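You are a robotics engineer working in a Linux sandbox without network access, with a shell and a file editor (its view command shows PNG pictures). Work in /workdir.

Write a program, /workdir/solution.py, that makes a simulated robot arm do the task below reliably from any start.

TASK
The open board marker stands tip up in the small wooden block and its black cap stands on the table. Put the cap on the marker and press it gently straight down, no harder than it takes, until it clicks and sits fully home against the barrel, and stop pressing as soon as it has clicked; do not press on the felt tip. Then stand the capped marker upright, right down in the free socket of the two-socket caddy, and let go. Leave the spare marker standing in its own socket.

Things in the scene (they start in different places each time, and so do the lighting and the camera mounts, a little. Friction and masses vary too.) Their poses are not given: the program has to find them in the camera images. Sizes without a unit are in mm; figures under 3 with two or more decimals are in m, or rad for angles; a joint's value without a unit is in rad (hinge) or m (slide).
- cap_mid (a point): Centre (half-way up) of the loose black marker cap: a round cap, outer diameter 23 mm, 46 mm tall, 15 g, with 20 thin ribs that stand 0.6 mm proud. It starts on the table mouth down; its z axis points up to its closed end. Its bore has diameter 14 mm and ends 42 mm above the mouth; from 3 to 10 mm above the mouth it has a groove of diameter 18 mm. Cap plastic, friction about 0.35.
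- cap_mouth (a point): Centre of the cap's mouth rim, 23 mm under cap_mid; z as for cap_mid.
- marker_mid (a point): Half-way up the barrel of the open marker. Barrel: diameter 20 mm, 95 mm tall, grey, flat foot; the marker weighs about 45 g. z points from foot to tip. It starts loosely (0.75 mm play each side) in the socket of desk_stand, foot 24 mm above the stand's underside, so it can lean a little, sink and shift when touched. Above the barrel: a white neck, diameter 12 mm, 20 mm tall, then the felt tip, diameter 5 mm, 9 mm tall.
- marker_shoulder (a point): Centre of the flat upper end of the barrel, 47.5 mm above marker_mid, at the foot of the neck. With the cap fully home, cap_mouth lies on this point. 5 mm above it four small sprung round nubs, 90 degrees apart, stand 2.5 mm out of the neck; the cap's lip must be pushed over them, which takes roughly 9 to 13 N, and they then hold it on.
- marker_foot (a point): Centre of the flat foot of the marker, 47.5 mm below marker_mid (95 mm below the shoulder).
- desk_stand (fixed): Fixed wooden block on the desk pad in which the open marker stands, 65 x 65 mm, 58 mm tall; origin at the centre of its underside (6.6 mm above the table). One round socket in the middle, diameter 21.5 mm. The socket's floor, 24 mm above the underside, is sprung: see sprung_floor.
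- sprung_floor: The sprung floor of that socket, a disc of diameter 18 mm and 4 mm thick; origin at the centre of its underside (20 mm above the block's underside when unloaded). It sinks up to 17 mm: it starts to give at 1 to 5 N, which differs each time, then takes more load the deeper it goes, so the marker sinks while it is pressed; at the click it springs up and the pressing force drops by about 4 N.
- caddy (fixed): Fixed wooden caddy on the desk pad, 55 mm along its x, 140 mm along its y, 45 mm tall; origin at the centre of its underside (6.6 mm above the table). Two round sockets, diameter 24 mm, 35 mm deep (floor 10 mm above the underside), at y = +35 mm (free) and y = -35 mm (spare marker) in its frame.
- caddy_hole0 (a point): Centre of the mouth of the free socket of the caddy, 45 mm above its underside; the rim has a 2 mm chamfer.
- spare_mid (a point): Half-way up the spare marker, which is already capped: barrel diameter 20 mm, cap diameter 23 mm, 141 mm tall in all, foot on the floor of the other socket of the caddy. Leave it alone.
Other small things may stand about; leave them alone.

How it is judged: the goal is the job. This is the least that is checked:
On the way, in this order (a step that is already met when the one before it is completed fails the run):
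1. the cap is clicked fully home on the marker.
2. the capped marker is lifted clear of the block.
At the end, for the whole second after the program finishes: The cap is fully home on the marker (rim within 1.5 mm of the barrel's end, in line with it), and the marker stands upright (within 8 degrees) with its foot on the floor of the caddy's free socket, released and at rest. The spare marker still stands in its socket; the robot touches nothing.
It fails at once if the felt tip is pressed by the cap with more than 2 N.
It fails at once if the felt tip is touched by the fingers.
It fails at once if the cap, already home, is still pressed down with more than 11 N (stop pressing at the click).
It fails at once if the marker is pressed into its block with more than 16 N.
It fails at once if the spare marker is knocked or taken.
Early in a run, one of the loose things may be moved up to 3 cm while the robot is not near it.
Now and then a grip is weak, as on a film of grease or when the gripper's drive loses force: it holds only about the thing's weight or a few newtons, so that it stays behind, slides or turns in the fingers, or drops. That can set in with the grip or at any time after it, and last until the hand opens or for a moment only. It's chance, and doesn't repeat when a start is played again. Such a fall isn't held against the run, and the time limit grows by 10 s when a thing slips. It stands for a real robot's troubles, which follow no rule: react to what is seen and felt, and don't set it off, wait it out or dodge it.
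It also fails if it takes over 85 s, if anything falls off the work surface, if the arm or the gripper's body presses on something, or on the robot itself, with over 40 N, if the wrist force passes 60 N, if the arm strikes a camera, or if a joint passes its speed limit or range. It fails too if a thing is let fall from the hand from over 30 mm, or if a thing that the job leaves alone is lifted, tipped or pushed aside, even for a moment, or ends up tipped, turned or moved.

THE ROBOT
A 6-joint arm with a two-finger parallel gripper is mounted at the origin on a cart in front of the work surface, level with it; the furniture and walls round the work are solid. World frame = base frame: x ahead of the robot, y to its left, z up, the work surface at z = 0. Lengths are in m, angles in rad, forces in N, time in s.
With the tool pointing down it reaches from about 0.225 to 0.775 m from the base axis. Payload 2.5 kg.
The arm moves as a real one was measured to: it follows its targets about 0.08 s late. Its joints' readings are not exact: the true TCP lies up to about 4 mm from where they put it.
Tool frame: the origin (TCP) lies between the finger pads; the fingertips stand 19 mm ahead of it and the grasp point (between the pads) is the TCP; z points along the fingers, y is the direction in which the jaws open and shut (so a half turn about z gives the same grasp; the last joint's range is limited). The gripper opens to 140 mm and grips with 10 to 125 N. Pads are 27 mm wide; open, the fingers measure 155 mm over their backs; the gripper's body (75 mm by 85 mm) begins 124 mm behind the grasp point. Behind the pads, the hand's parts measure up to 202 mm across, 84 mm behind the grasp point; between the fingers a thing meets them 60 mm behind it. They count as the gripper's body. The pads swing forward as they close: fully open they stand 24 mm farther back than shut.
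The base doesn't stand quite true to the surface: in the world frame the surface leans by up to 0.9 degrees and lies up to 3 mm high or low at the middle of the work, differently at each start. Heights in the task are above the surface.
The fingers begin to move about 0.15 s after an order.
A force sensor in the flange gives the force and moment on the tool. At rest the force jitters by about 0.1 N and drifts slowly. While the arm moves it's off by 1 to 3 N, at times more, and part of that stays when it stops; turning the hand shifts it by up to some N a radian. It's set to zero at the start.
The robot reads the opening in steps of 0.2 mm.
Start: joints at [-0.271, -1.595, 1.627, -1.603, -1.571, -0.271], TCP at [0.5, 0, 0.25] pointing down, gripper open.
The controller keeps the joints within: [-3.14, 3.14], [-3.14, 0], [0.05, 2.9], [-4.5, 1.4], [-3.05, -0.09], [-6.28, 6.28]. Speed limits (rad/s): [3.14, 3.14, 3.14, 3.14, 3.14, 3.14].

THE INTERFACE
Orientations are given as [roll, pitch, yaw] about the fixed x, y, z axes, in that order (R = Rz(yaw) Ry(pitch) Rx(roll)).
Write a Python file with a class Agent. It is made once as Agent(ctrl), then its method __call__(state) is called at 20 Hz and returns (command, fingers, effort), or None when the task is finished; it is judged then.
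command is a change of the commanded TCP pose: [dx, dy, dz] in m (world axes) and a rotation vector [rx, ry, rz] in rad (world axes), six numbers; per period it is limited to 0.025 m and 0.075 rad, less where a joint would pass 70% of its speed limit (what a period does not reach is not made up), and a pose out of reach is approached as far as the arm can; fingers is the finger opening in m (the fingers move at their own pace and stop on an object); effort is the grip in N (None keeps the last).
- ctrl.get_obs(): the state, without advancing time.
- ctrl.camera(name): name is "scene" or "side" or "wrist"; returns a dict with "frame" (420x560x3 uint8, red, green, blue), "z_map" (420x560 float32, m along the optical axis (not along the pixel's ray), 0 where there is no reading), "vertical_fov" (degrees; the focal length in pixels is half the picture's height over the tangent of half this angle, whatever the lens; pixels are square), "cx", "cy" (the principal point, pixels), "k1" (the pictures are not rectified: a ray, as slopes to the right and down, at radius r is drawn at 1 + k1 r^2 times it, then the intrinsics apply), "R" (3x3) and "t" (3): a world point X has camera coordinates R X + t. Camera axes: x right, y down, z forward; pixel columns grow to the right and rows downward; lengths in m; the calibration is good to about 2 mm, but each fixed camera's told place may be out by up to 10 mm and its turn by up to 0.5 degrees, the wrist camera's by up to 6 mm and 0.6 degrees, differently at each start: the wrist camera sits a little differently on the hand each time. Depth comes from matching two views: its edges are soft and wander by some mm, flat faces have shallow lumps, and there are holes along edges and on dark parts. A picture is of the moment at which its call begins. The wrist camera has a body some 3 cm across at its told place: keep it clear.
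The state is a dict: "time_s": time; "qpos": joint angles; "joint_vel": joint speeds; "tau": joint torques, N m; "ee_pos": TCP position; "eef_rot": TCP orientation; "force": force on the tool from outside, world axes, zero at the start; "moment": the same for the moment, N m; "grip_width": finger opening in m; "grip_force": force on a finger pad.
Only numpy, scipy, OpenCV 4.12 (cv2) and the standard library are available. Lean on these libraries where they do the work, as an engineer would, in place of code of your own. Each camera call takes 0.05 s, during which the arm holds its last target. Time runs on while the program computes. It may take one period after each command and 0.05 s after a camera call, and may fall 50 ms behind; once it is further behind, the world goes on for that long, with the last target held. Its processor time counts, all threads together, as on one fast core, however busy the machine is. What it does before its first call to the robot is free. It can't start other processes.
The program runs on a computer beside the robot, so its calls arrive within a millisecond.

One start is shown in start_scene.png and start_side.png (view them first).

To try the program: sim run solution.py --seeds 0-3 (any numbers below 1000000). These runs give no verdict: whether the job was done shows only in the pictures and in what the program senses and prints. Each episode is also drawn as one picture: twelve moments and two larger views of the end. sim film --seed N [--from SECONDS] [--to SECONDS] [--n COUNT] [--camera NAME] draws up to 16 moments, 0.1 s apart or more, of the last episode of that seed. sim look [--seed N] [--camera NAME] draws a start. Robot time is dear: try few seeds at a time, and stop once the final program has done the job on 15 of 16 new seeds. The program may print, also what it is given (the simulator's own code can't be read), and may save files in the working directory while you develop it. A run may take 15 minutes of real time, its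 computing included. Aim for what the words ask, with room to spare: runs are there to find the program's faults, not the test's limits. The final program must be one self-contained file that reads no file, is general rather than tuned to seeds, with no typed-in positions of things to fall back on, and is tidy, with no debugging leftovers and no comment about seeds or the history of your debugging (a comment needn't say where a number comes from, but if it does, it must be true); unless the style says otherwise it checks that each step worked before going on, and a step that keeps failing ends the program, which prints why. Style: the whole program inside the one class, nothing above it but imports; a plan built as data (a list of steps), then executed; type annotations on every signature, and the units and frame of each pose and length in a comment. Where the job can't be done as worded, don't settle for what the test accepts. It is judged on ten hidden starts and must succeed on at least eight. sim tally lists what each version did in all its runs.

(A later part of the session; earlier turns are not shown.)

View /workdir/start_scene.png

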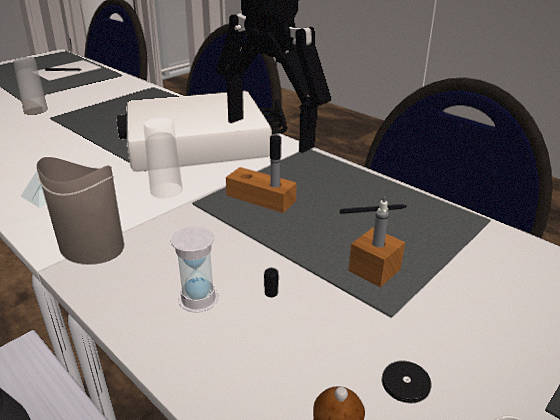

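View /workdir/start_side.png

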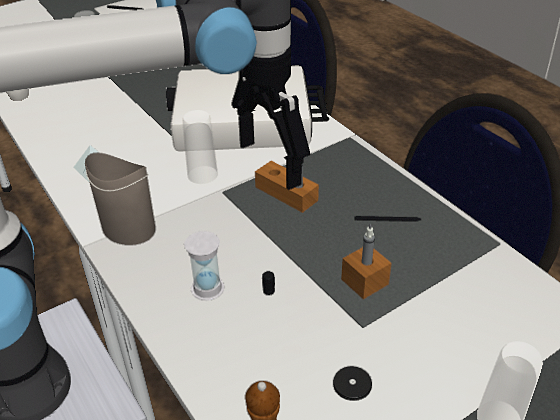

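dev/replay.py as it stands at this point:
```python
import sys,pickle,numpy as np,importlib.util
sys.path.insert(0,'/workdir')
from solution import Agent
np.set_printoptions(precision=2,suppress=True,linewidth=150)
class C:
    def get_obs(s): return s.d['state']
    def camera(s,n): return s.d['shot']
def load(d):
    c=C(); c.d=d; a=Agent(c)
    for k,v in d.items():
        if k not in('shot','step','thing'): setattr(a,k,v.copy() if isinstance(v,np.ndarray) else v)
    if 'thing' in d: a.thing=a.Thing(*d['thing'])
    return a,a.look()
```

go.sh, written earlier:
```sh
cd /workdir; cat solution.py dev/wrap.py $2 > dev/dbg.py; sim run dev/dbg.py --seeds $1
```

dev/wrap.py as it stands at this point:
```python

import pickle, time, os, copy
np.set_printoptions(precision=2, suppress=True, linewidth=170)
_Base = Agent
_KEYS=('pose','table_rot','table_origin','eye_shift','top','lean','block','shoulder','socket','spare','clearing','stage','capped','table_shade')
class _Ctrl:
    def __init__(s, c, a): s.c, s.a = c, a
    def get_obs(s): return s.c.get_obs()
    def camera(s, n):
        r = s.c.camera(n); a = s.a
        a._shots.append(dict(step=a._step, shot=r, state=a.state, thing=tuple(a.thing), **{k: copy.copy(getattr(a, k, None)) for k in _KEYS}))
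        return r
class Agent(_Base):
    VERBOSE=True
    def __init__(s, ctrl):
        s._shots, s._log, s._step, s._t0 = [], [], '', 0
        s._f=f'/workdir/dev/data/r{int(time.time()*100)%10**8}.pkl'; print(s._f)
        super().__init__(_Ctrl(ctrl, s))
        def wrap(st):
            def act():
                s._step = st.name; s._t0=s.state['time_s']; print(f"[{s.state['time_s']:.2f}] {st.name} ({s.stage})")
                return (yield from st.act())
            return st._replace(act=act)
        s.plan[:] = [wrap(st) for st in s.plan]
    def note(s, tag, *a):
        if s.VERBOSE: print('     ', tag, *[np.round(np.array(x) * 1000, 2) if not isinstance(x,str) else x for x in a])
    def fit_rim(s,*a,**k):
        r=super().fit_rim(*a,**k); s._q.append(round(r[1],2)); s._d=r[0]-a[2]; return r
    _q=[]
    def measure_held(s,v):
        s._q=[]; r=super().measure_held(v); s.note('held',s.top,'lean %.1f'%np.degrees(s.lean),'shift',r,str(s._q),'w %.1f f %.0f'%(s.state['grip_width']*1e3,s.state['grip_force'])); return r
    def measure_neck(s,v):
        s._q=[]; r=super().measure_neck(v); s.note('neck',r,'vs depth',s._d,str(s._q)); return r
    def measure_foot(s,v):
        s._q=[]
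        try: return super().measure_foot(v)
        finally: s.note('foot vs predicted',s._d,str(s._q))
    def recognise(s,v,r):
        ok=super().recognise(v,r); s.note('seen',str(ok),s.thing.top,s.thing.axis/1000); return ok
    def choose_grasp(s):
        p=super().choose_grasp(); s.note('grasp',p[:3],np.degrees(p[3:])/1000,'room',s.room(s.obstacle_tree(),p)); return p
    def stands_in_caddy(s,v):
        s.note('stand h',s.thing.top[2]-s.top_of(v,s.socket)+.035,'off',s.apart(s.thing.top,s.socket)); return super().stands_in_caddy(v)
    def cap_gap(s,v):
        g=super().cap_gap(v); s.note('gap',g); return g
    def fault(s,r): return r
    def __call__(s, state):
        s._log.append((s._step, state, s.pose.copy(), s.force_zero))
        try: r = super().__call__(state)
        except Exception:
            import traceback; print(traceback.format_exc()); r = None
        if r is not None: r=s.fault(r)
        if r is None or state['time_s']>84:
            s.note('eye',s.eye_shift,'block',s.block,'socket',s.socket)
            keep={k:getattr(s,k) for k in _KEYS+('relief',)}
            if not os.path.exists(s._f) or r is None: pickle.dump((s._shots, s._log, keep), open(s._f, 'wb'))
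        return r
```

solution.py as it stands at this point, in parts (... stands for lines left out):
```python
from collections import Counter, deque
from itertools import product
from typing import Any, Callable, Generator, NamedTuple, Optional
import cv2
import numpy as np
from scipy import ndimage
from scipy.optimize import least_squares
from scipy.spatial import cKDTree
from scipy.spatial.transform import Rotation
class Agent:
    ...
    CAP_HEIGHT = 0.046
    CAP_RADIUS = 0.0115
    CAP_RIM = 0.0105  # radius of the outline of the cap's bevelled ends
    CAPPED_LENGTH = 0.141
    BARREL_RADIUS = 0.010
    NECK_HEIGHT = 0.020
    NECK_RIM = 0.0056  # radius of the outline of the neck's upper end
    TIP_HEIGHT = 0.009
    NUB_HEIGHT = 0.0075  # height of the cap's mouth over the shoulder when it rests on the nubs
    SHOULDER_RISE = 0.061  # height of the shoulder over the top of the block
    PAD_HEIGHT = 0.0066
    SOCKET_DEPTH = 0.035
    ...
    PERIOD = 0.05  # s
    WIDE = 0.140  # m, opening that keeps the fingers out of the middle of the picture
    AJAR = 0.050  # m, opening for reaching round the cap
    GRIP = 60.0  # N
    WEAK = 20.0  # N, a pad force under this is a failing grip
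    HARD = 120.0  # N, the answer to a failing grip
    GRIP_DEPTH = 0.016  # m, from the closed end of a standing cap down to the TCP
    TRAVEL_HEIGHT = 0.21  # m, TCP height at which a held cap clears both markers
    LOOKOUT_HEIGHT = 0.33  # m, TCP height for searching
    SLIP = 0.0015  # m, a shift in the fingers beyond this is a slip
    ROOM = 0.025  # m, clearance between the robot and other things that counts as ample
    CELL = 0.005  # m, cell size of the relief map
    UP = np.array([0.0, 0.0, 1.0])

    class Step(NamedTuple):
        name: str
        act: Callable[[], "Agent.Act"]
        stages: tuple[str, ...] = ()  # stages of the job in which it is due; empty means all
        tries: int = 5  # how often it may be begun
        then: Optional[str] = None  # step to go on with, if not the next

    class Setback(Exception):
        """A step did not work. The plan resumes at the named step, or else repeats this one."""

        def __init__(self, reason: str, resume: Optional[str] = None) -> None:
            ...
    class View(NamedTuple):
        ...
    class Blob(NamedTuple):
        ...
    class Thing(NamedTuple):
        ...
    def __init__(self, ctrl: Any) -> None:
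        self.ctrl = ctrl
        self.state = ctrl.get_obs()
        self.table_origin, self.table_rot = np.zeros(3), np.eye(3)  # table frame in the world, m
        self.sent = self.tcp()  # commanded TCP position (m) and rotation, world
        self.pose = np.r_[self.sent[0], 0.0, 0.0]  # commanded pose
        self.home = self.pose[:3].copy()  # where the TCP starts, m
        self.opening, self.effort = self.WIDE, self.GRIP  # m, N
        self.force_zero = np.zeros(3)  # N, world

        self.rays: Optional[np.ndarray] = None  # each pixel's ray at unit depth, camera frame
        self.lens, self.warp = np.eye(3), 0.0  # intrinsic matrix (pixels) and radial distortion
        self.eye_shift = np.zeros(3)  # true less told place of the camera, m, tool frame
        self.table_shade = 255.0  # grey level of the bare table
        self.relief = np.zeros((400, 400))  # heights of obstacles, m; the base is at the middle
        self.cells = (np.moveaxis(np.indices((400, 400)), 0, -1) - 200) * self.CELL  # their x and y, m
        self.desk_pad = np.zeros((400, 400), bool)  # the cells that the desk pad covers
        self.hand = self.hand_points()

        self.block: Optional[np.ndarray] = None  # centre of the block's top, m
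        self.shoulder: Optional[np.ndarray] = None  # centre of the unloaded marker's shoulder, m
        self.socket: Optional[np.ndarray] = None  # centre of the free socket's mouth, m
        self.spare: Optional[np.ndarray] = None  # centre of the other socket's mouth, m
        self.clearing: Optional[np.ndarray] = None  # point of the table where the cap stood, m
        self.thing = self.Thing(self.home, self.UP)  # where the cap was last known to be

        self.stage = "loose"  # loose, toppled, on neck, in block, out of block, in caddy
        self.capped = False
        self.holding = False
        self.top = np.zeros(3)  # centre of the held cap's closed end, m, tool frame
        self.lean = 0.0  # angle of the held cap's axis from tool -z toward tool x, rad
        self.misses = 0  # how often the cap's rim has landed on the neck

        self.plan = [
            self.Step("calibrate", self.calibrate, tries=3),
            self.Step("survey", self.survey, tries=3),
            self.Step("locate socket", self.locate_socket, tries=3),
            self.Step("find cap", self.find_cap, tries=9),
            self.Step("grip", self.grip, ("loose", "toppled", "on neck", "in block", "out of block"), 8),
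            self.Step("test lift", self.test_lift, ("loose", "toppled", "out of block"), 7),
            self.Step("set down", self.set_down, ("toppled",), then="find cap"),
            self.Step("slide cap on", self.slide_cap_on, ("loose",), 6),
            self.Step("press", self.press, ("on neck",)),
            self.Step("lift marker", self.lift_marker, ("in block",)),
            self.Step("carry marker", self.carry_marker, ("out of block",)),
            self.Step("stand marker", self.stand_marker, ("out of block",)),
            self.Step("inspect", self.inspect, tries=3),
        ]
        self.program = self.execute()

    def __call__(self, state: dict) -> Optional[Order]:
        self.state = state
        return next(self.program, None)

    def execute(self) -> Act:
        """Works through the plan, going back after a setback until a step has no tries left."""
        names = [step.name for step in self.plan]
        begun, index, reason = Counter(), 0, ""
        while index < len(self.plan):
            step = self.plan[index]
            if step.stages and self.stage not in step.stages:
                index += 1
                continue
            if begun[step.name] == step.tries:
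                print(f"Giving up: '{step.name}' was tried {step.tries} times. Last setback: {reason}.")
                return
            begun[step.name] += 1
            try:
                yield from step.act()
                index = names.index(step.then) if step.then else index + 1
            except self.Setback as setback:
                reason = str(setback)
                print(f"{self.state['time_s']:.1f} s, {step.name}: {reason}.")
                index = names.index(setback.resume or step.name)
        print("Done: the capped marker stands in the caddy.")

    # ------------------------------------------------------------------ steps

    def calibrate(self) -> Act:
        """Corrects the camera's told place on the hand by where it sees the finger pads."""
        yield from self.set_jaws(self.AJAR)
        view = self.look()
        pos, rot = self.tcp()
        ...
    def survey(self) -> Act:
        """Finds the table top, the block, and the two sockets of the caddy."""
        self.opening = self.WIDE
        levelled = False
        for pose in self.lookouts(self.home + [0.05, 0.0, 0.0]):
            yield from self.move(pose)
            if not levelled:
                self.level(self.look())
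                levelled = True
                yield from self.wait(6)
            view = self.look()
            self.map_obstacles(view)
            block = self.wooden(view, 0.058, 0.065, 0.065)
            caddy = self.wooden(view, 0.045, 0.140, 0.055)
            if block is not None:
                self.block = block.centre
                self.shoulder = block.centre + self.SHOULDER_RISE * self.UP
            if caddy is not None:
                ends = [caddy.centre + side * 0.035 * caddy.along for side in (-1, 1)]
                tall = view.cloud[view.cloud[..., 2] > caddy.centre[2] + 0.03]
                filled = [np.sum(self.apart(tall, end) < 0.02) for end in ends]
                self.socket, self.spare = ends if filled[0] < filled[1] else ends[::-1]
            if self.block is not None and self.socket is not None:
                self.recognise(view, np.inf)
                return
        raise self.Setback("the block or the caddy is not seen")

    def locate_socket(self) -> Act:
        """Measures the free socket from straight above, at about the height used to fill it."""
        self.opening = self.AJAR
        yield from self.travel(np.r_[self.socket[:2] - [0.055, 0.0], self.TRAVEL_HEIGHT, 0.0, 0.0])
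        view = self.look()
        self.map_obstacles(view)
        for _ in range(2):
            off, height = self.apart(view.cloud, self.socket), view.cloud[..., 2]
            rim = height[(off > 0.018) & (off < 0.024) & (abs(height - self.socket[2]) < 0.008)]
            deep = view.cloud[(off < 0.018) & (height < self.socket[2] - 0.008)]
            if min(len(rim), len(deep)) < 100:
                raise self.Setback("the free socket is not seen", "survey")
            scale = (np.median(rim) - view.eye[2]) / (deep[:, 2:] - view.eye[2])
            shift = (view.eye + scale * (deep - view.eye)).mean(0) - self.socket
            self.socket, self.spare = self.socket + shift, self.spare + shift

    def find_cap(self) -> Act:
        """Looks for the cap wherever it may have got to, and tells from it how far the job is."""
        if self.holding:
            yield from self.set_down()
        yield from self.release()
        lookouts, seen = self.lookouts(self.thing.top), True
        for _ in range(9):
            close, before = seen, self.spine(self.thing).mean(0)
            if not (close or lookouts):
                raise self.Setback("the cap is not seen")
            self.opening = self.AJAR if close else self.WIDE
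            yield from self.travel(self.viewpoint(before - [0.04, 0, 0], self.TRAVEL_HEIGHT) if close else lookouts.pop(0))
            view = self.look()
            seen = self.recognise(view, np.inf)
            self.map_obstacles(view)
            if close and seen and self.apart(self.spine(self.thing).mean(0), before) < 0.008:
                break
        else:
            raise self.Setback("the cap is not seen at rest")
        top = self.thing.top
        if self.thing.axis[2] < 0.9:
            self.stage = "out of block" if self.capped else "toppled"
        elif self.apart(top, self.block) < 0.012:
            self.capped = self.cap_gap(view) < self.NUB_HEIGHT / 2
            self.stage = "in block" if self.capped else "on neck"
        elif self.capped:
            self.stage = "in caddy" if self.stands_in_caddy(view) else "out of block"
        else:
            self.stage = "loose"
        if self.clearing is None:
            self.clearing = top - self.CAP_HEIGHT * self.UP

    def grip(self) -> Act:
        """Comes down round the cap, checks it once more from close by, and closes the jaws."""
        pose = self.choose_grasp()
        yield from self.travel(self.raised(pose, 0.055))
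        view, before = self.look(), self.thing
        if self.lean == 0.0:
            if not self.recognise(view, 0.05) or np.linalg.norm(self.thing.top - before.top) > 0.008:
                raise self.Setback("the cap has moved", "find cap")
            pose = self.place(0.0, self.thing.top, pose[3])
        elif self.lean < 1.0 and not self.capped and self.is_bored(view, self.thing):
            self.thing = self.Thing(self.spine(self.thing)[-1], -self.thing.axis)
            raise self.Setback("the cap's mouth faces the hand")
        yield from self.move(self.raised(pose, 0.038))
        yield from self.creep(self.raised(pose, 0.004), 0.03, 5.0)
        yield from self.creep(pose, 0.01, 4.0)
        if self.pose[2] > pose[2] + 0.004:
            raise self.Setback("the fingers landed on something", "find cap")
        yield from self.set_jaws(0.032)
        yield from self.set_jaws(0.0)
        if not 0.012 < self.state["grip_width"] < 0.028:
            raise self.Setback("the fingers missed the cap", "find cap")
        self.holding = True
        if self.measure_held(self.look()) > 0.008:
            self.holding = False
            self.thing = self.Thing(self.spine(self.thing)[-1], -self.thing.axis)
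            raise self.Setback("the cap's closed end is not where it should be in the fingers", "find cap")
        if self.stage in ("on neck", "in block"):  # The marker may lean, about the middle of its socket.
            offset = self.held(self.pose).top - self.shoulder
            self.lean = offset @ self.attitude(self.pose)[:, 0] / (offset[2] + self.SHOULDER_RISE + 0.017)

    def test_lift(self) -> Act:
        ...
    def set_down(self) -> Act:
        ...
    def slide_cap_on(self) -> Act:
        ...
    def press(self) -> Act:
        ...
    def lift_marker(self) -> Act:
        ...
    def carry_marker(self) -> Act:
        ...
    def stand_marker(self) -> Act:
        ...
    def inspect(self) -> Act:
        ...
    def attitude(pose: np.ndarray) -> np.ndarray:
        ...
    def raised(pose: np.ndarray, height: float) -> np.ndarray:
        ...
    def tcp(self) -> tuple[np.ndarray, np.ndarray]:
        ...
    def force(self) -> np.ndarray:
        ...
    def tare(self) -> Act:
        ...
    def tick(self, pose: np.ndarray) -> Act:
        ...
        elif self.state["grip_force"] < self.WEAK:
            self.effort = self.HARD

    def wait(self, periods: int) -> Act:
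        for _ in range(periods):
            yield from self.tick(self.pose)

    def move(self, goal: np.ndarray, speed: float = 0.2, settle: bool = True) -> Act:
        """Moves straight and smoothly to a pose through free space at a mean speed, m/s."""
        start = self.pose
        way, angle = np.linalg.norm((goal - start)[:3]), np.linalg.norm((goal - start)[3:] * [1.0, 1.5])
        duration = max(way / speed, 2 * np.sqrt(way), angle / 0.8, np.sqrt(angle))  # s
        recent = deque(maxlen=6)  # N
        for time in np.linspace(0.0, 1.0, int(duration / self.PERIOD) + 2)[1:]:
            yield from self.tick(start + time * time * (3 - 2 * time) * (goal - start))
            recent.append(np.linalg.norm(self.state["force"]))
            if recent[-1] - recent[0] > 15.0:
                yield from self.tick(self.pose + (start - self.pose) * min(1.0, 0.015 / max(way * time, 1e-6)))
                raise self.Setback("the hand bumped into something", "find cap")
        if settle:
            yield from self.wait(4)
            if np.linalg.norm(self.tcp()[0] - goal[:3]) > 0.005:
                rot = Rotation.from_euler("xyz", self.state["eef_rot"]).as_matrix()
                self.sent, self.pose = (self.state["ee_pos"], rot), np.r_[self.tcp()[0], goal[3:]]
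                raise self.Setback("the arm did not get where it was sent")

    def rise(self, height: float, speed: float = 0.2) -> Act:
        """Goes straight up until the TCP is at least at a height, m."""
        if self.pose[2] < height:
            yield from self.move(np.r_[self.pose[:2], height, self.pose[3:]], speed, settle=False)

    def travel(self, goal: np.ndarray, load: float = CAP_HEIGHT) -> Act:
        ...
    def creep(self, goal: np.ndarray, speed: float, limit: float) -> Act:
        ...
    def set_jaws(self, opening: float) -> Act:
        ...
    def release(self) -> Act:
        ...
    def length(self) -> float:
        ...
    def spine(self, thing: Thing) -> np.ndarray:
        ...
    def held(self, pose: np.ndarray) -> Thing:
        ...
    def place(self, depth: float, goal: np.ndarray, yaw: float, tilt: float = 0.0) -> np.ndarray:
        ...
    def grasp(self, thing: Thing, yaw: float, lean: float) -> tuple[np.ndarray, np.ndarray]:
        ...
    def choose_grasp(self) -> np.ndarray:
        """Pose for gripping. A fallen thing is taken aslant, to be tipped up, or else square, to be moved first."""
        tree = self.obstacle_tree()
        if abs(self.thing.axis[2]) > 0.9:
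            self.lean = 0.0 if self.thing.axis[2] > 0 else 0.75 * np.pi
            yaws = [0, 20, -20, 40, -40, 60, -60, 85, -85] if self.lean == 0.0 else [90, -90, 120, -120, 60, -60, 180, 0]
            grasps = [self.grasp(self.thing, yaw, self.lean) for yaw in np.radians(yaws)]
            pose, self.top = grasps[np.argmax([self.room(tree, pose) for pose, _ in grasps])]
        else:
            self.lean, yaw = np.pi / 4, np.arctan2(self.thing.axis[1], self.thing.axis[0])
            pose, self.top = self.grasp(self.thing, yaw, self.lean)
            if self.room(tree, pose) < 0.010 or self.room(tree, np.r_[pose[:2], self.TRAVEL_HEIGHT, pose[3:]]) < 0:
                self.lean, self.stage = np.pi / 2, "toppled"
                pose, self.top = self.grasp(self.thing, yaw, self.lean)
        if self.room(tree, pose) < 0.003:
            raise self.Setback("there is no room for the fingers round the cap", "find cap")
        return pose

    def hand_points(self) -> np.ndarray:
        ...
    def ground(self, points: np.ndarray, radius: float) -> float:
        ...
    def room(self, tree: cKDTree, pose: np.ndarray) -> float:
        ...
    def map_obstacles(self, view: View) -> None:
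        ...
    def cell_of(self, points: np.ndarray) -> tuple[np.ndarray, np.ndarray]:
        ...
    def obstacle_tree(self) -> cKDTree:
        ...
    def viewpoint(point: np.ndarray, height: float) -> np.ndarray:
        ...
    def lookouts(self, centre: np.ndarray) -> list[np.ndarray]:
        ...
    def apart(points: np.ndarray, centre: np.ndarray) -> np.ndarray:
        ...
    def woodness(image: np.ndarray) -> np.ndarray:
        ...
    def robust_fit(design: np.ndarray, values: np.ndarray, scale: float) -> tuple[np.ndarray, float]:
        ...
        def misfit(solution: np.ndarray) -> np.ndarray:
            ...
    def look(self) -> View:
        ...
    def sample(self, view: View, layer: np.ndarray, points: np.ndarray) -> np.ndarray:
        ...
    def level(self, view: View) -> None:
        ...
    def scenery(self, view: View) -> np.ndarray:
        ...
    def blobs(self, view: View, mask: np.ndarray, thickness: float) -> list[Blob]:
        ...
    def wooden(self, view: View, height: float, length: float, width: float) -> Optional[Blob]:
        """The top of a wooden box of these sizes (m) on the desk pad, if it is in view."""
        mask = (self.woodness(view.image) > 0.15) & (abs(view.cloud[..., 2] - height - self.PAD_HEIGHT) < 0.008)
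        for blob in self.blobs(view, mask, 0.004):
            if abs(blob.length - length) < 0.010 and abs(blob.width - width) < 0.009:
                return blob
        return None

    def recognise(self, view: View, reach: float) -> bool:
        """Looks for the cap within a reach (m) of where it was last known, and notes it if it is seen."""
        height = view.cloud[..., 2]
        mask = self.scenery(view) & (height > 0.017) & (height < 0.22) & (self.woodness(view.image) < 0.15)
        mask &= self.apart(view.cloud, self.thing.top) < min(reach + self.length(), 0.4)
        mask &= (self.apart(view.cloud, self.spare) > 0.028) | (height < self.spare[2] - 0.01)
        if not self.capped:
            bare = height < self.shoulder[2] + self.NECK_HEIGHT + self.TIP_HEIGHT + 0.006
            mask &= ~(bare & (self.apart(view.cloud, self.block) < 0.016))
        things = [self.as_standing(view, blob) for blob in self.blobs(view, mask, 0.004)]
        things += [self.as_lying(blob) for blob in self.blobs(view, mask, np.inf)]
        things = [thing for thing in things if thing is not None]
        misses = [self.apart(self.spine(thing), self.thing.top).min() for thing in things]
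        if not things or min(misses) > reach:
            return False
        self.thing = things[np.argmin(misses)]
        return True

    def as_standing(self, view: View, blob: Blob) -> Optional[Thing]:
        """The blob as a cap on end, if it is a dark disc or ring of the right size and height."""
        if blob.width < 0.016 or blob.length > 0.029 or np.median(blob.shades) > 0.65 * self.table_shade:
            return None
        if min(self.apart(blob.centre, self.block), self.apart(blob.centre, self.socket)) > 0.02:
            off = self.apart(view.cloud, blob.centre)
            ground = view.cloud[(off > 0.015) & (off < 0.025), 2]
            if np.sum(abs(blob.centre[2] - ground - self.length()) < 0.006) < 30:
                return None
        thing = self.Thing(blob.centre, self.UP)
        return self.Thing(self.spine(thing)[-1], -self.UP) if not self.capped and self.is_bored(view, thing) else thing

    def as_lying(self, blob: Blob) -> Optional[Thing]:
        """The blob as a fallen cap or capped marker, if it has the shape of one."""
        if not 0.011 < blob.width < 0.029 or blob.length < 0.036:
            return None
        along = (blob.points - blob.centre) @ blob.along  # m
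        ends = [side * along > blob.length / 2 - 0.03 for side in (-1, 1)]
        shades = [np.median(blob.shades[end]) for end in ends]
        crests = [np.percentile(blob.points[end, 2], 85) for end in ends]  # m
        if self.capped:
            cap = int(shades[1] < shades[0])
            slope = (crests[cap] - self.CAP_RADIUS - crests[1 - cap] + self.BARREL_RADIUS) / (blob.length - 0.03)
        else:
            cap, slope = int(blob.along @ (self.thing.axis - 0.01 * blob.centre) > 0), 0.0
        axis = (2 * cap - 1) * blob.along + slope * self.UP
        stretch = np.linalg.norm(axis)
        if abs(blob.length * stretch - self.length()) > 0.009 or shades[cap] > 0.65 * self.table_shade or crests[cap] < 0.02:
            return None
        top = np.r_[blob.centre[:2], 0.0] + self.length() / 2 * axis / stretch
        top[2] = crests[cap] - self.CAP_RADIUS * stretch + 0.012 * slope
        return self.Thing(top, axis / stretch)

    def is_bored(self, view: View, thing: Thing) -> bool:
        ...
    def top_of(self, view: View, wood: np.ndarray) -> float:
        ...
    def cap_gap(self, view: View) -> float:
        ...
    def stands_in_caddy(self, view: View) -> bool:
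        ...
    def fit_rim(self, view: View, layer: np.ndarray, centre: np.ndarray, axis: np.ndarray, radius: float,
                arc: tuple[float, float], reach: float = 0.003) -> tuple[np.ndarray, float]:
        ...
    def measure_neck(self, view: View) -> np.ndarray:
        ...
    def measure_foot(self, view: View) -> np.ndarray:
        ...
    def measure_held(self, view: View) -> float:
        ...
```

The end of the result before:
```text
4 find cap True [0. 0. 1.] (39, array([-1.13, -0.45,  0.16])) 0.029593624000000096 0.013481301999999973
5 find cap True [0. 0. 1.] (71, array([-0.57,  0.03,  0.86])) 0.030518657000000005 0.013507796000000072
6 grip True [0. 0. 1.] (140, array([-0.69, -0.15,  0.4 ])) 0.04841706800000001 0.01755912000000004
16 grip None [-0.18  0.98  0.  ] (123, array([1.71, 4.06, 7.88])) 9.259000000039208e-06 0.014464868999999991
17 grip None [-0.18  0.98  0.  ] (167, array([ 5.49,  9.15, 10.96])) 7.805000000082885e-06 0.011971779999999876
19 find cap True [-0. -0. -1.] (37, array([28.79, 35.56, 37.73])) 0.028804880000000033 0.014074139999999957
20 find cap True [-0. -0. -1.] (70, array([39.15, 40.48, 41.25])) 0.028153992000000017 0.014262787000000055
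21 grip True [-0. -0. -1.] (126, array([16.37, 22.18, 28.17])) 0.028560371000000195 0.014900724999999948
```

```bash
cd /workdir; python3 -c "
import sys,glob,time; sys.path.insert(0,'dev')
from replay import *
def dep(a,view,thing,r):
    points = view.cloud[a.apart(view.cloud, thing.top) < 0.05]; rays = points - view.eye
    hits = view.eye + rays * ((thing.top - view.eye) @ thing.axis / (rays @ thing.axis))[:, None]
    d=((thing.top - points) @ thing.axis)[np.linalg.norm(hits - thing.top, axis=1) < r]
    return len(d),np.percentile(d,[10,25,50,75,90])*1e3
shots,log,keep=pickle.load(open('dev/data/r22321118.pkl','rb'))
a,v=load(shots[16]); print(a.thing.top*1e3,a.thing.axis,dep(a,v,a.thing,.004),dep(a,v,a.thing,.006))
print(a.recognise(v,.05),a.thing.top*1e3,a.thing.axis,dep(a,v,a.thing,.004),dep(a,v,a.thing,.006))
m=a.scenery(v)&(v.cloud[...,2]>.017)&(a.apart(v.cloud,a.thing.top)<.07)
for b in a.blobs(v,m,np.inf): print(b[:4],np.percentile(b.points[:,2],[85,95]))
for i in (6,12): a,v=load(shots[i]); a.recognise(v,.05); print(dep(a,v,a.thing,.006))
"
```

```text
[548.45  67.24  17.87] [-0.18  0.98  0.  ] (123, array([1.11, 1.71, 4.06, 7.88, 9.78])) (259, array([ 1.03,  1.63,  3.9 ,  8.44, 10.62]))
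True [553.06  69.3   20.54] [-0.07  1.    0.  ] (115, array([ 4.48,  6.34,  9.31, 11.39, 12.54])) (260, array([ 3.04,  4.22,  8.58, 12.03, 13.1 ]))
(array([0.55, 0.05, 0.03]), array([-0.07,  1.  ,  0.  ]), 0.0443403434753418, 0.02151188659667969) [0.03 0.03]
(316, array([-0.95, -0.62, -0.12,  0.38,  0.72]))
(502, array([-0.96, -0.57, -0.17,  0.22,  0.56]))
```

```bash
cd /workdir; python3 - <<'E'
s=open('solution.py').read()
def rep(a,b):
    global s
    assert s.count(a)==1,(s.count(a),a); s=s.replace(a,b)
rep('''        if self.lean == 0.0:
            if not self.recognise(view, 0.05) or np.linalg.norm(self.thing.top - before.top) > 0.008:
                raise self.Setback("the cap has moved", "find cap")
            pose = self.place(0.0, self.thing.top, pose[3])
        elif self.lean < 1.0 and not self.capped and self.is_bored(view, self.thing):
            self.thing = self.Thing(self.spine(self.thing)[-1], -self.thing.axis)
            raise self.Setback("the cap's mouth faces the hand")
''','''        seen = self.recognise(view, 0.05)  # The hand may hide part of a fallen thing.
        if np.linalg.norm(self.thing.top - before.top) > 0.012 or not (seen or self.lean):
            raise self.Setback("the cap has moved", "find cap")
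        if 0.0 < self.lean < 1.0 and not self.capped and self.is_bored(view, self.thing):
            self.thing = self.Thing(self.spine(self.thing)[-1], -self.thing.axis)
            raise self.Setback("the cap's mouth faces the hand")
        pose, self.top = self.grasp(self.thing, pose[3], self.lean)
''')
open('solution.py','w').write(s)
E
bash dev/go.sh 8 dev/fB.py; bash dev/go.sh 9 dev/fC.py
```

```text
seed 8: stopped at 84.05 s: the program stopped with an error, or used up its computing time (84.05 s)
  peaks (forces smoothed over 0.04 s; joint_speed as a share of its limit): {'wrist_N': 4.06, 'joint_speed': 0.42}
  printed:
    Traceback (most recent call last):
      File "/workdir/dev/dbg.py", line 997, in __call__
        if not os.path.exists(s._f) or r is None: pickle.dump((s._shots, s._log, keep), open(s._f, 'wb'))
                                                  ~~~~~~~~~~~^^^^^^^^^^^^^^^^^^^^^^^^^^^^^^^^^^^^^^^^^^^^
    OSError: [Errno 27] File too large
    /workdir/dev/data/r22352172.pkl
    [0.00] calibrate (loose)
    [0.55] survey (loose)
          seen True [501.82  31.88  45.57] [0. 0. 1.]
    [1.80] locate socket (loose)
    [2.90] find cap (loose)
          seen True [501.85  33.75  44.83] [0. 0. 1.]
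    [4.15] grip (loose)
          grasp [501.85  33.75  28.83] [0. 0.] room 25.0
          seen True [502.9   35.5   45.24] [0. 0. 1.]
          held [ -0.79  -0.   -16.01] lean 0.0 shift 0.79 [1.0, 1.0] w 20.5 f 58
    [8.40] test lift (loose)
          held [ -0.81  -0.02 -15.99] lean 0.0 shift 0.03 [1.0, 1.0] w 20.5 f 58
    [9.15] slide cap on (loose)
    11.1 s, slide cap on: it fell from the fingers.
    [11.05] find cap (loose)
          seen False [591.66 202.39 225.99] [0. 0. 1.]
          seen True [374.49  61.07 110.44] [-0.5   0.86  0.  ]
          seen False [374.49  61.07 110.44] [-0.5   0.86  0.  ]
          seen True [538.6  320.1   17.84] [-0.21  0.98  0.  ]
          seen True [362.33  57.36  74.88] [-0.79  0.62  0.  ]
          seen False [362.33  57.36  74.88] [-0.79  0.62  0.  ]
          seen True [384.4   55.89  49.42] [-0.12  0.99  0.  ]
          seen False [384.4   55.89  49.42] [-0.12  0.99  0.  ]
          seen False [384.4   55.89  49.42] [-0.12  0.99  0.  ]
    28.1 s, find cap: the cap is not seen at rest.
    [28.05] find cap (loose)
          seen False [384.4   55.89  49.42] [-0.12  0.99  0.  ]
          seen False [384.4   55.89  49.42] [-0.12  0.99  0.  ]
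          seen False [384.4   55.89  49.42] [-0.12  0.99  0.  ]
          seen False [384.4   55.89  49.42] [-0.12  0.99  0.  ]
          seen False [384.4   55.89  49.42] [-0.12  0.99  0.  ]
          seen False [384.4   55.89  49.42] [-0.12  0.99  0.  ]
    36.9 s, find cap: the cap is not seen.
    [36.90] find cap (loose)
          seen False [384.4   55.89  49.42] [-0.12  0.99  0.  ]
          seen False [384.4   55.89  49.42] [-0.12  0.99  0.  ]
          seen False [384.4   55.89  49.42] [-0.12  0.99  0.  ]
          seen False [384.4   55.89  49.42] [-0.12  0.99  0.  ]
          seen False [384.4   55.89  49.42] [-0.12  0.99  0.  ]
          seen False [384.4   55.89  49.42] [-0.12  0.99  0.  ]
    46.0 s, find cap: the cap is not seen.
    [46.00] find cap (loose)
          seen False [384.4   55.89  49.42] [-0.12  0.99  0.  ]
          seen False [384.4   55.89  49.42] [-0.12  0.99  0.  ]
          seen False [384.4   55.89  49.42] [-0.12  0.99  0.  ]
          seen False [384.4   55.89  49.42] [-0.12  0.99  0.  ]
          seen False [384.4   55.89  49.42] [-0.12  0.99  0.  ]
          seen False [384.4   55.89  49.42] [-0.12  0.99  0.  ]
    55.1 s, find cap: the cap is not seen.
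    [55.10] find cap (loose)
          seen False [384.4   55.89  49.42] [-0.12  0.99  0.  ]
          seen False [384.4   55.89  49.42] [-0.12  0.99  0.  ]
          seen False [384.4   55.89  49.42] [-0.12  0.99  0.  ]
          seen False [384.4   55.89  49.42] [-0.12  0.99  0.  ]
          seen False [384.4   55.89  49.42] [-0.12  0.99  0.  ]
          seen False [384.4   55.89  49.42] [-0.12  0.99  0.  ]
    64.2 s, find cap: the cap is not seen.
    [64.20] find cap (loose)
          seen False [384.4   55.89  49.42] [-0.12  0.99  0.  ]
          seen False [384.4   55.89  49.42] [-0.12  0.99  0.  ]
          seen False [384.4   55.89  49.42] [-0.12  0.99  0.  ]
          seen False [384.4   55.89  49.42] [-0.12  0.99  0.  ]
          seen False [384.4   55.89  49.42] [-0.12  0.99  0.  ]
          seen False [384.4   55.89  49.42] [-0.12  0.99  0.  ]
    73.3 s, find cap: the cap is not seen.
    [73.30] find cap (loose)
          seen False [384.4   55.89  49.42] [-0.12  0.99  0.  ]
          seen False [384.4   55.89  49.42] [-0.12  0.99  0.  ]
          seen False [384.4   55.89  49.42] [-0.12  0.99  0.  ]
          seen False [384.4   55.89  49.42] [-0.12  0.99  0.  ]
          seen False [384.4   55.89  49.42] [-0.12  0.99  0.  ]
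          seen False [384.4   55.89  49.42] [-0.12  0.99  0.  ]
    82.4 s, find cap: the cap is not seen.
    [82.40] find cap (loose)
          eye [2.99 0.83 4.  ] block [615.66 202.39  64.39] socket [651.73 -81.23  50.99]
seed 8 drawn, picture: /workdir/pics/film_12_8.png
1 run
seed 9: ran (66.68 s, 0.12 s of it while the program computed)
  peaks (forces smoothed over 0.04 s; joint_speed as a share of its limit): {'wrist_N': 10.04, 'joint_speed': 0.4}
  printed:
    /workdir/dev/data/r22365714.pkl
    [0.00] calibrate (loose)
    [0.55] survey (loose)
          seen True [513.68 -35.06  45.81] [0. 0. 1.]
    [1.80] locate socket (loose)
    [3.30] find cap (loose)
          seen True [512.27 -33.91  45.47] [0. 0. 1.]
    [4.95] grip (loose)
          grasp [512.27 -33.91  29.47] [0. 0.] room 25.0
          seen True [512.63 -31.84  45.92] [0. 0. 1.]
          held [ -1.18  -0.04 -16.14] lean 0.0 shift 1.19 [1.0, 1.0] w 20.2 f 59
    [9.15] test lift (loose)
          held [ -1.21  -0.02 -16.06] lean 0.0 shift 0.09 [1.0, 1.0] w 20.2 f 58
    [9.90] slide cap on (loose)
          held [ -1.14  -0.01 -16.04] lean 0.0 shift 0.08 [1.0, 1.0] w 20.2 f 58
          neck [640.97 -78.84 145.52] vs depth [-1.1   0.16  0.  ] [0.82]
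    [14.90] press (on neck)
          held [ -1.53  -0.05 -16.07] lean 0.0 shift 0.4 [1.0] w 20.2 f 58
    [19.50] lift marker (in block)
          held [ -1.53  -0.05 -16.05] lean 0.0 shift 0.02 [0.6] w 20.2 f 58
          held [ -1.31  -0.05 -16.09] lean 0.0 shift 0.23 [1.0] w 20.2 f 58
    [21.55] carry marker (out of block)
    22.8 s, carry marker: it fell from the fingers.
    [22.80] find cap (out of block)
          seen True [466.84 206.14  13.03] [-0.3   0.95  0.02]
          seen True [465.55 205.73  12.38] [-0.34  0.94  0.01]
    [25.05] grip (out of block)
          grasp [489.45 139.18  27.6 ] [109.75  -0.78] room 25.0
          seen True [464.43 207.23  13.22] [-0.31  0.95  0.02]
          held [70.5  0.  15.9] lean 90.0 shift 0.0 [] w 14.3 f 61
    [31.25] test lift (toppled)
          held [70.5  0.  15.9] lean 90.0 shift 0.0 [] w 14.3 f 61
    [32.00] set down (toppled)
    [40.00] find cap (toppled)
          seen True [ 528.38 -166.74   10.63] [ 0.5  -0.87  0.01]
    [42.55] grip (out of block)
          grasp [ 521.69 -155.14   31.63] [-60.05  44.23] room 25.0
          seen True [ 526.97 -164.6    10.96] [ 0.5  -0.87  0.01]
          held [23.08  0.05  4.93] lean 45.0 shift 1.02 [1.0] w 17.5 f 60
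    [48.30] test lift (out of block)
          held [23.03  0.07  4.95] lean 45.0 shift 0.06 [1.0] w 17.5 f 59
    [49.05] carry marker (out of block)
          held [23.08 -0.03  4.89] lean 45.0 shift 0.13 [1.0] w 17.5 f 59
    [54.05] stand marker (out of block)
          held [23.07 -0.03  5.  ] lean 45.0 shift 0.11 [1.0] w 17.5 f 59
          foot vs predicted [ 4.73 -0.22  0.  ] [1.0]
          held [22.9  -0.04  4.77] lean 43.0 shift 0.29 [1.0] w 17.5 f 59
          foot vs predicted [ 0.68 -0.04  0.  ] [1.0]
          held [22.92 -0.02  4.77] lean 43.0 shift 0.03 [1.0] w 17.5 f 59
    [63.00] inspect (in caddy)
          seen True [638.95 195.81 159.54] [0. 0. 1.]
          stand h 140.91 off 1.73
    Done: the capped marker stands in the caddy.
          eye [ 1.39 -3.48  1.75] block [640.95 -78.95  64.52] socket [640.58 196.37  53.61]
seed 9 drawn, picture: /workdir/pics/film_13_9.png
1 run
```

View /workdir/pics/film_13_9.png

```bash
cd /workdir; ls -la dev/data; sim film --seed 8 --from 10 --to 25 --n 16 --camera wrist
```

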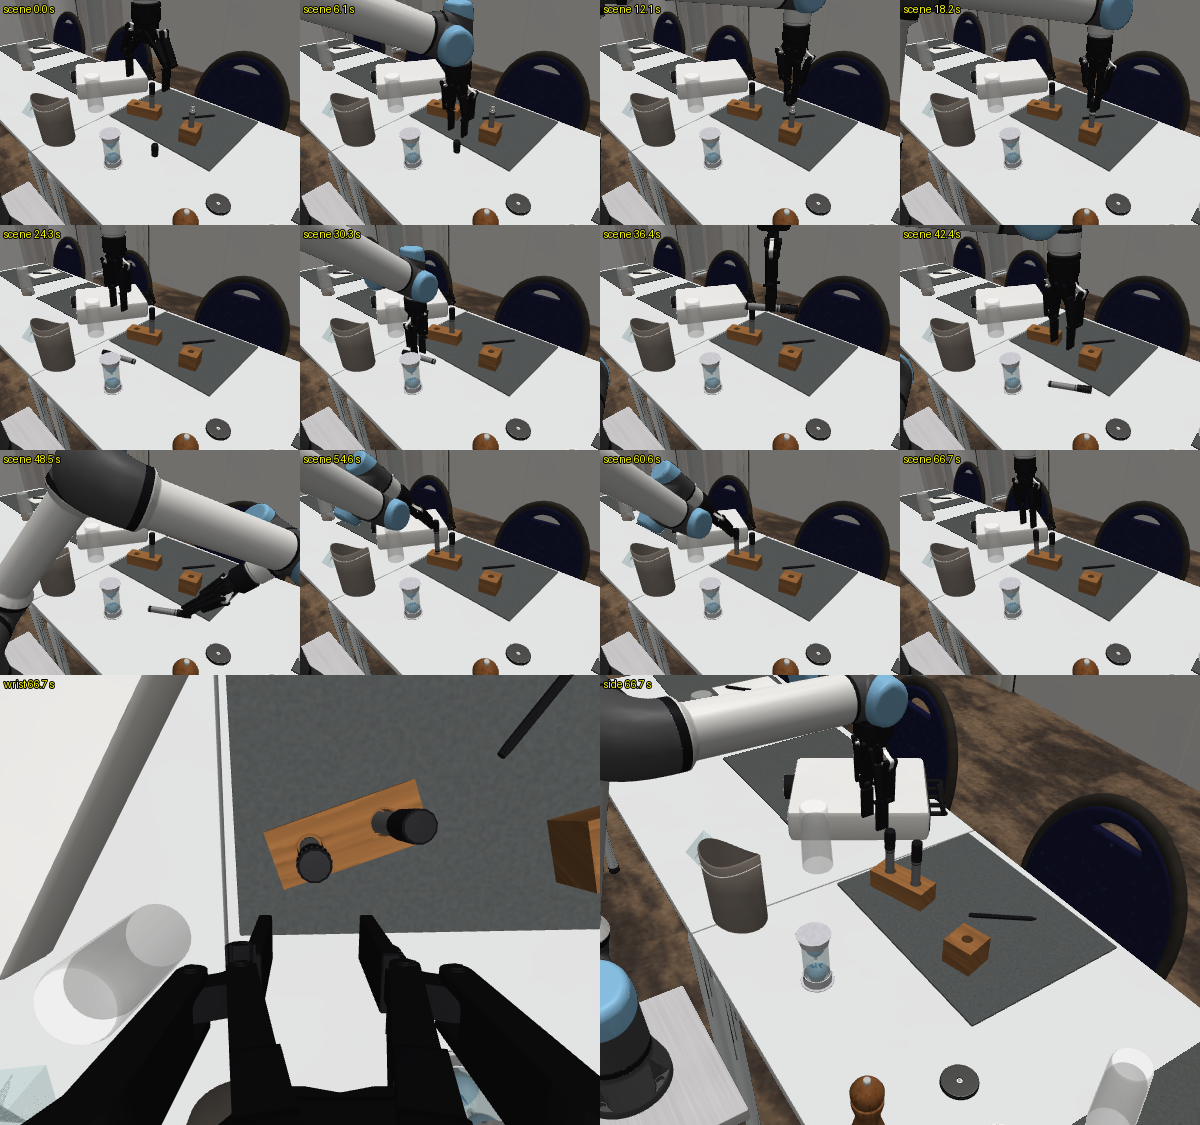

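```text
total 419760
drwxr-xr-x 2 agent agent     4096 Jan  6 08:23 .
drwxr-xr-x 3 agent agent     4096 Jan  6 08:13 ..
-rw-r--r-- 1 agent agent 11530814 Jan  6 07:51 p0.pkl
-rw-r--r-- 1 agent agent 41403358 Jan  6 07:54 p1.pkl
-rw-r--r-- 1 agent agent 23603354 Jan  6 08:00 r22240981.pkl
-rw-r--r-- 1 agent agent 23600738 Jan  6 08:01 r22249787.pkl
-rw-r--r-- 1 agent agent 23598846 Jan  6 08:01 r22250176.pkl
-rw-r--r-- 1 agent agent 23618918 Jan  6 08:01 r22250937.pkl
-rw-r--r-- 1 agent agent 29700091 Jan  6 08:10 r22294570.pkl
-rw-r--r-- 1 agent agent 48044812 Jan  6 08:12 r22306101.pkl
-rw-r--r-- 1 agent agent 61329759 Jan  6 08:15 r22321118.pkl
-rw-r--r-- 1 agent agent 31403768 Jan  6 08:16 r22330831.pkl
-rw-r--r-- 1 agent agent 67108864 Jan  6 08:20 r22352172.pkl
-rw-r--r-- 1 agent agent 44861690 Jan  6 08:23 r22365714.pkl
picture: /workdir/pics/part_3_8.png
```

View /workdir/pics/part_3_8.png

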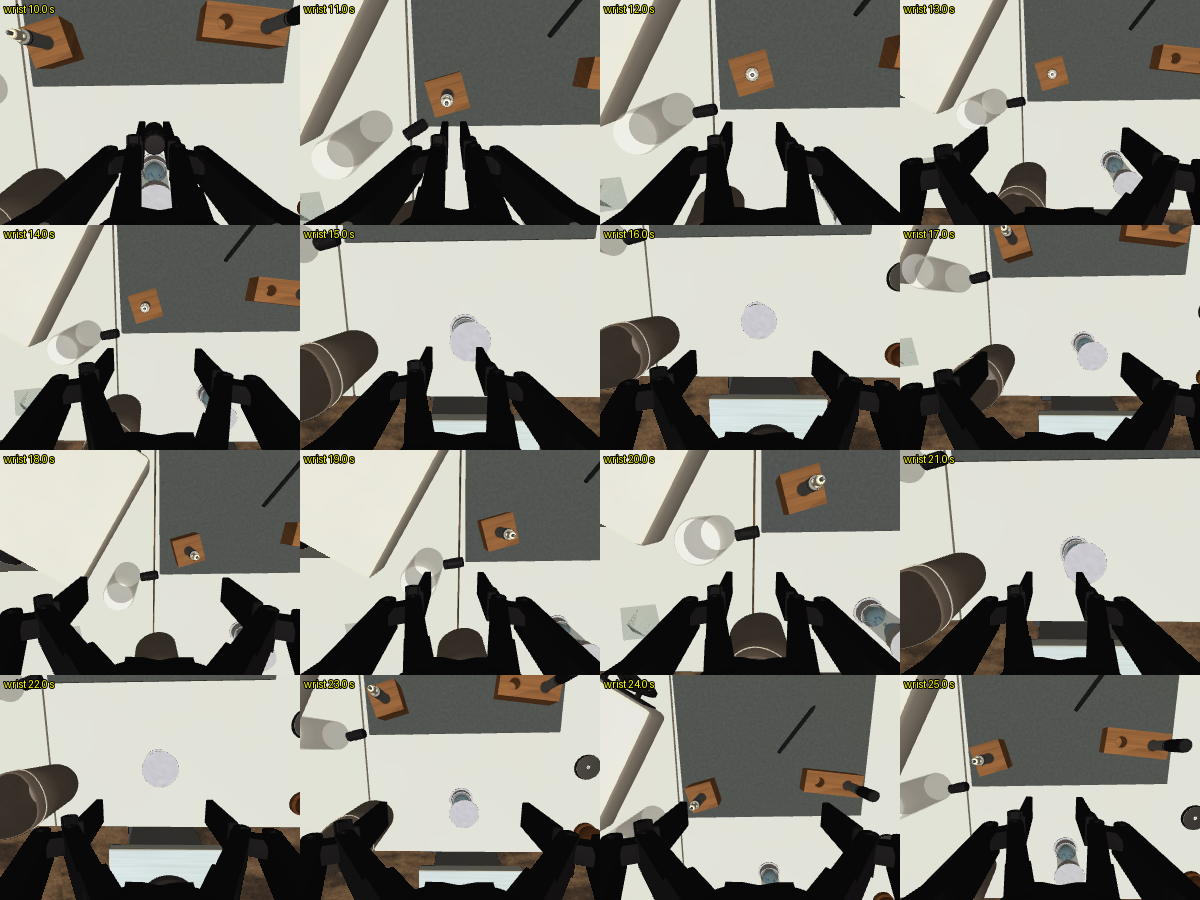

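```bash
cd /workdir; rm dev/data/r22352172.pkl; python3 - <<'E'
import re
s=open('solution.py').read()
def rep(a,b):
    global s
    assert s.count(a)==1,(s.count(a),a); s=s.replace(a,b)
def meth(name,new):
    global s
    m=re.search(r'    def %s\(.*?\n\n(?=    (def |@|# -))'%name,s,re.S); assert m,name
    s=s[:m.start()]+new.lstrip('\n')+'\n'+s[m.end():]
rep('''            seen = self.recognise(view, np.inf)
            self.map_obstacles(view)
''','''            self.map_obstacles(view)
            seen = self.recognise(view, np.inf)
''')
meth('recognise','''
    def recognise(self, view: View, reach: float) -> bool:
        """Looks for the cap within a reach (m) of where it was last known, and notes it if it is seen."""
        height = view.cloud[..., 2]
        mask = self.scenery(view) & (height > 0.017) & (height < 0.22) & (self.woodness(view.image) < 0.15)
        mask &= self.apart(view.cloud, self.thing.top) < min(reach + self.length(), 0.4)
        mask &= self.apart(view.cloud, np.zeros(2)) < 0.95
        dark = mask & (view.image[..., 1] < 0.65 * self.table_shade)
        on_end = dark & (self.apart(view.cloud, self.spare) > 0.028)
        bare = self.shoulder[2] + self.NECK_HEIGHT + self.TIP_HEIGHT + 0.006  # m, just over the felt tip
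        on_end &= (self.apart(view.cloud, self.block) > 0.016) | (height > bare)
        fallen = (mask if self.capped else dark) & (height < 0.095)
        fallen[fallen] = cv2.dilate(self.relief, None)[self.cell_of(view.cloud[fallen])] < 0.095
        things = [self.as_on_end(view, blob) for blob in self.blobs(view, on_end, 0.004)]
        things += [self.as_fallen(blob) for blob in self.blobs(view, fallen, np.inf)]
        things = [thing for thing in things if thing is not None]
        misses = [self.apart(self.spine(thing), self.thing.top).min() for thing in things]
        if not things or min(misses) > reach:
            return False
        self.thing = things[np.argmin(misses)]
        return True
''')
s=s.replace('as_standing','as_on_end').replace('as_lying','as_fallen')
rep(''' or blob.length > 0.029 or np.median(blob.shades) > 0.65 * self.table_shade:''',''' or blob.length > 0.029:''')
rep('''if it is a dark disc or ring''','''if it is a disc or ring''')
rep('''        if abs(blob.length * stretch - self.length()) > 0.009 or shades[cap] > 0.65 * self.table_shade or crests[cap] < 0.02:
            return None
''','''        on_wood = min(self.apart(blob.centre, place) for place in (self.block, self.socket, self.spare)) < 0.05
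        if abs(blob.length * stretch - self.length()) > 0.009 or shades[cap] > 0.65 * self.table_shade:
            return None
        if crests[cap] < 0.020 or (min(crests) > 0.042 and not on_wood):
            return None
''')
rep('''            self.lean, yaw = np.pi / 4, np.arctan2(self.thing.axis[1], self.thing.axis[0])
            pose, self.top = self.grasp(self.thing, yaw, self.lean)
            if self.room(tree, pose) < 0.010 or self.room(tree, np.r_[pose[:2], self.TRAVEL_HEIGHT, pose[3:]]) < 0:
                self.lean, self.stage = np.pi / 2, "toppled"
                pose, self.top = self.grasp(self.thing, yaw, self.lean)
''','''            yaw, leans = np.arctan2(self.thing.axis[1], self.thing.axis[0]), np.radians([45, 90, 135])
            grasps = [self.grasp(self.thing, yaw, lean) for lean in leans]
            rooms = [min(self.room(tree, pose), self.room(tree, np.r_[pose[:2], self.TRAVEL_HEIGHT, pose[3:]]), 0.010)
                     for pose, _ in grasps]
            best = int(np.argmax(rooms))
            (pose, self.top), self.lean = grasps[best], leans[best]
            if best:
                self.stage = "toppled"
''')
rep('''A fallen thing is taken aslant, to be tipped up, or else square, to be moved first."""''','''A fallen thing is taken aslant over its top, to be tipped up, or else to be moved first."""''')
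meth('execute','''
    def execute(self) -> Act:
        """Works through the plan, going back after a setback until a step has used up its tries."""
        names = [step.name for step in self.plan]
        used, index = Counter(), 0
        while index < len(self.plan):
            step = self.plan[index]
            index += 1
            if step.stages and self.stage not in step.stages:
                continue
            try:
                yield from step.act()
                reason, resume = "the job gets no further", step.then
            except self.Setback as setback:
                reason, resume = str(setback), setback.resume or step.name
                print(f"{self.state['time_s']:.1f} s, {step.name}: {reason}.")
            if resume:
                used[step.name] += 1
                index = names.index(resume)
                if used[step.name] >= step.tries:
                    print(f"Giving up after {step.tries} tries at '{step.name}': {reason}.")
                    return
        print("Done: the capped marker stands in the caddy.")
''')
rep('''        tries: int = 5  # how often it may be begun''','''        tries: int = 4  # the program ends when the step has sent the plan back this often''')
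rep('self.find_cap, tries=9','self.find_cap, tries=3'); rep('"out of block"), 8)','"out of block"), 6)'); rep('"out of block"), 7)','"out of block"))'); rep('("toppled",), then','("toppled",), 5, then')
rep('''        duration = max(way / speed, 2''','''        if self.holding:
            speed = min(speed, 0.14)  # What slips out at a low speed does not fly far.
        duration = max(way / speed, 2''')
rep("speed: float = 0.2, settle","speed: float = 0.24, settle"); rep("height: float, speed: float = 0.2)","height: float, speed: float = 0.24)")
open('solution.py','w').write(s)
w=open('dev/wrap.py').read()
w=w.replace("pickle.dump((s._shots,","pickle.dump((s._shots[-33:],").replace("        if r is not None: r=s.fault(r)\n","        if r is not None: r=s.fault(r)\n        if state['time_s']>94: r=None\n").replace("r is None or state['time_s']>84","r is None")
open('dev/wrap.py','w').write(w)
E
sed -i 's/AT=1.2/AT=2.0/' dev/fB.py; bash dev/go.sh 8 dev/fB.py
```

```text
seed 8: stopped at 85.00 s: out of time (85.0 s)
  peaks (forces smoothed over 0.04 s; joint_speed as a share of its limit): {'wrist_N': 8.6, 'joint_speed': 0.46}
  printed:
    /workdir/dev/data/r22384899.pkl
    [0.00] calibrate (loose)
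    [0.55] survey (loose)
          seen True [501.82  31.88  45.57] [0. 0. 1.]
    [1.80] locate socket (loose)
    [2.90] find cap (loose)
          seen True [501.6   33.67  44.88] [0. 0. 1.]
    [4.10] grip (loose)
          grasp [501.6   33.67  28.88] [0. 0.] room 25.0
          seen True [502.53  34.84  45.29] [0. 0. 1.]
          held [ -0.55  -0.01 -15.85] lean 0.0 shift 0.57 [1.0, 1.0] w 20.2 f 58
    [8.30] test lift (loose)
          held [ -0.53  -0.03 -15.91] lean 0.0 shift 0.06 [1.0, 1.0] w 20.2 f 58
    [9.05] slide cap on (loose)
    11.8 s, slide cap on: it fell from the fingers.
    [11.75] find cap (loose)
          seen True [499.37 266.31  13.05] [-0.67 -0.74  0.  ]
          seen True [496.91 264.77  13.51] [-0.69 -0.73  0.  ]
    [13.90] grip (toppled)
          grasp [505.9  274.31  31.58] [-133.32   45.  ] room 16.0
          seen True [497.31 267.81  13.03] [-0.66 -0.75  0.  ]
    18.2 s, grip: the cap's mouth faces the hand.
    [18.25] grip (toppled)
          grasp [505.93 277.69  31.58] [ 48.89 -45.  ] room 18.58
          seen True [528.73 302.72  12.96] [0.68 0.73 0.  ]
          held [10.09  0.   36.42] lean 135.0 shift 0.0 [] w 17.9 f 61
    [27.70] test lift (toppled)
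          held [10.09  0.   36.42] lean 135.0 shift 0.0 [] w 17.9 f 61
    [28.45] set down (toppled)
    [35.35] find cap (toppled)
          seen True [491.73 -22.06   9.74] [0.49 0.87 0.  ]
    [38.50] grip (toppled)
          grasp [485.27 -33.47  31.58] [60.47 45.  ] room 25.0
          seen True [493.85 -22.29  12.54] [0.5  0.87 0.  ]
          held [21.96  0.03  3.72] lean 45.0 shift 0.91 [1.0] w 17.9 f 61
    [44.30] test lift (toppled)
          held [21.98  0.01  3.64] lean 45.0 shift 0.08 [1.0] w 17.9 f 60
    [45.05] set down (toppled)
    [52.40] find cap (toppled)
          seen True [482.07  99.05  45.54] [0. 0. 1.]
    [56.55] grip (loose)
          grasp [482.07  99.05  29.54] [0. 0.] room 25.0
          seen True [483.55 101.32  45.82] [0. 0. 1.]
          held [ -0.67  -0.03 -15.88] lean 0.0 shift 0.69 [1.0, 1.0] w 20.5 f 58
    [60.80] test lift (loose)
          held [ -0.69  -0.03 -15.89] lean 0.0 shift 0.02 [1.0, 1.0] w 20.5 f 58
    [61.55] slide cap on (loose)
          held [ -0.63  -0.   -15.84] lean 0.0 shift 0.08 [1.0, 1.0] w 20.5 f 58
          neck [616.78 204.84 147.99] vs depth [-1.21  0.49  0.  ] [0.78]
    [67.40] press (on neck)
          held [ -0.69  -0.05 -15.84] lean 0.0 shift 0.08 [1.0] w 20.5 f 59
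    [72.40] lift marker (in block)
          held [ -0.71  -0.05 -15.77] lean 0.0 shift 0.07 [1.0] w 20.5 f 59
          held [ -0.7   -0.05 -15.8 ] lean 0.0 shift 0.04 [1.0] w 20.5 f 59
    [74.45] carry marker (out of block)
          held [ -0.91  -0.09 -15.81] lean 0.0 shift 0.22 [1.0] w 20.5 f 59
    [77.10] stand marker (out of block)
          held [ -0.91  -0.07 -15.79] lean 0.0 shift 0.03 [1.0] w 20.5 f 59
          foot vs predicted [-1.33 -1.23  0.  ] [1.0]
seed 8 drawn, picture: /workdir/pics/film_14_8.png
1 run
```

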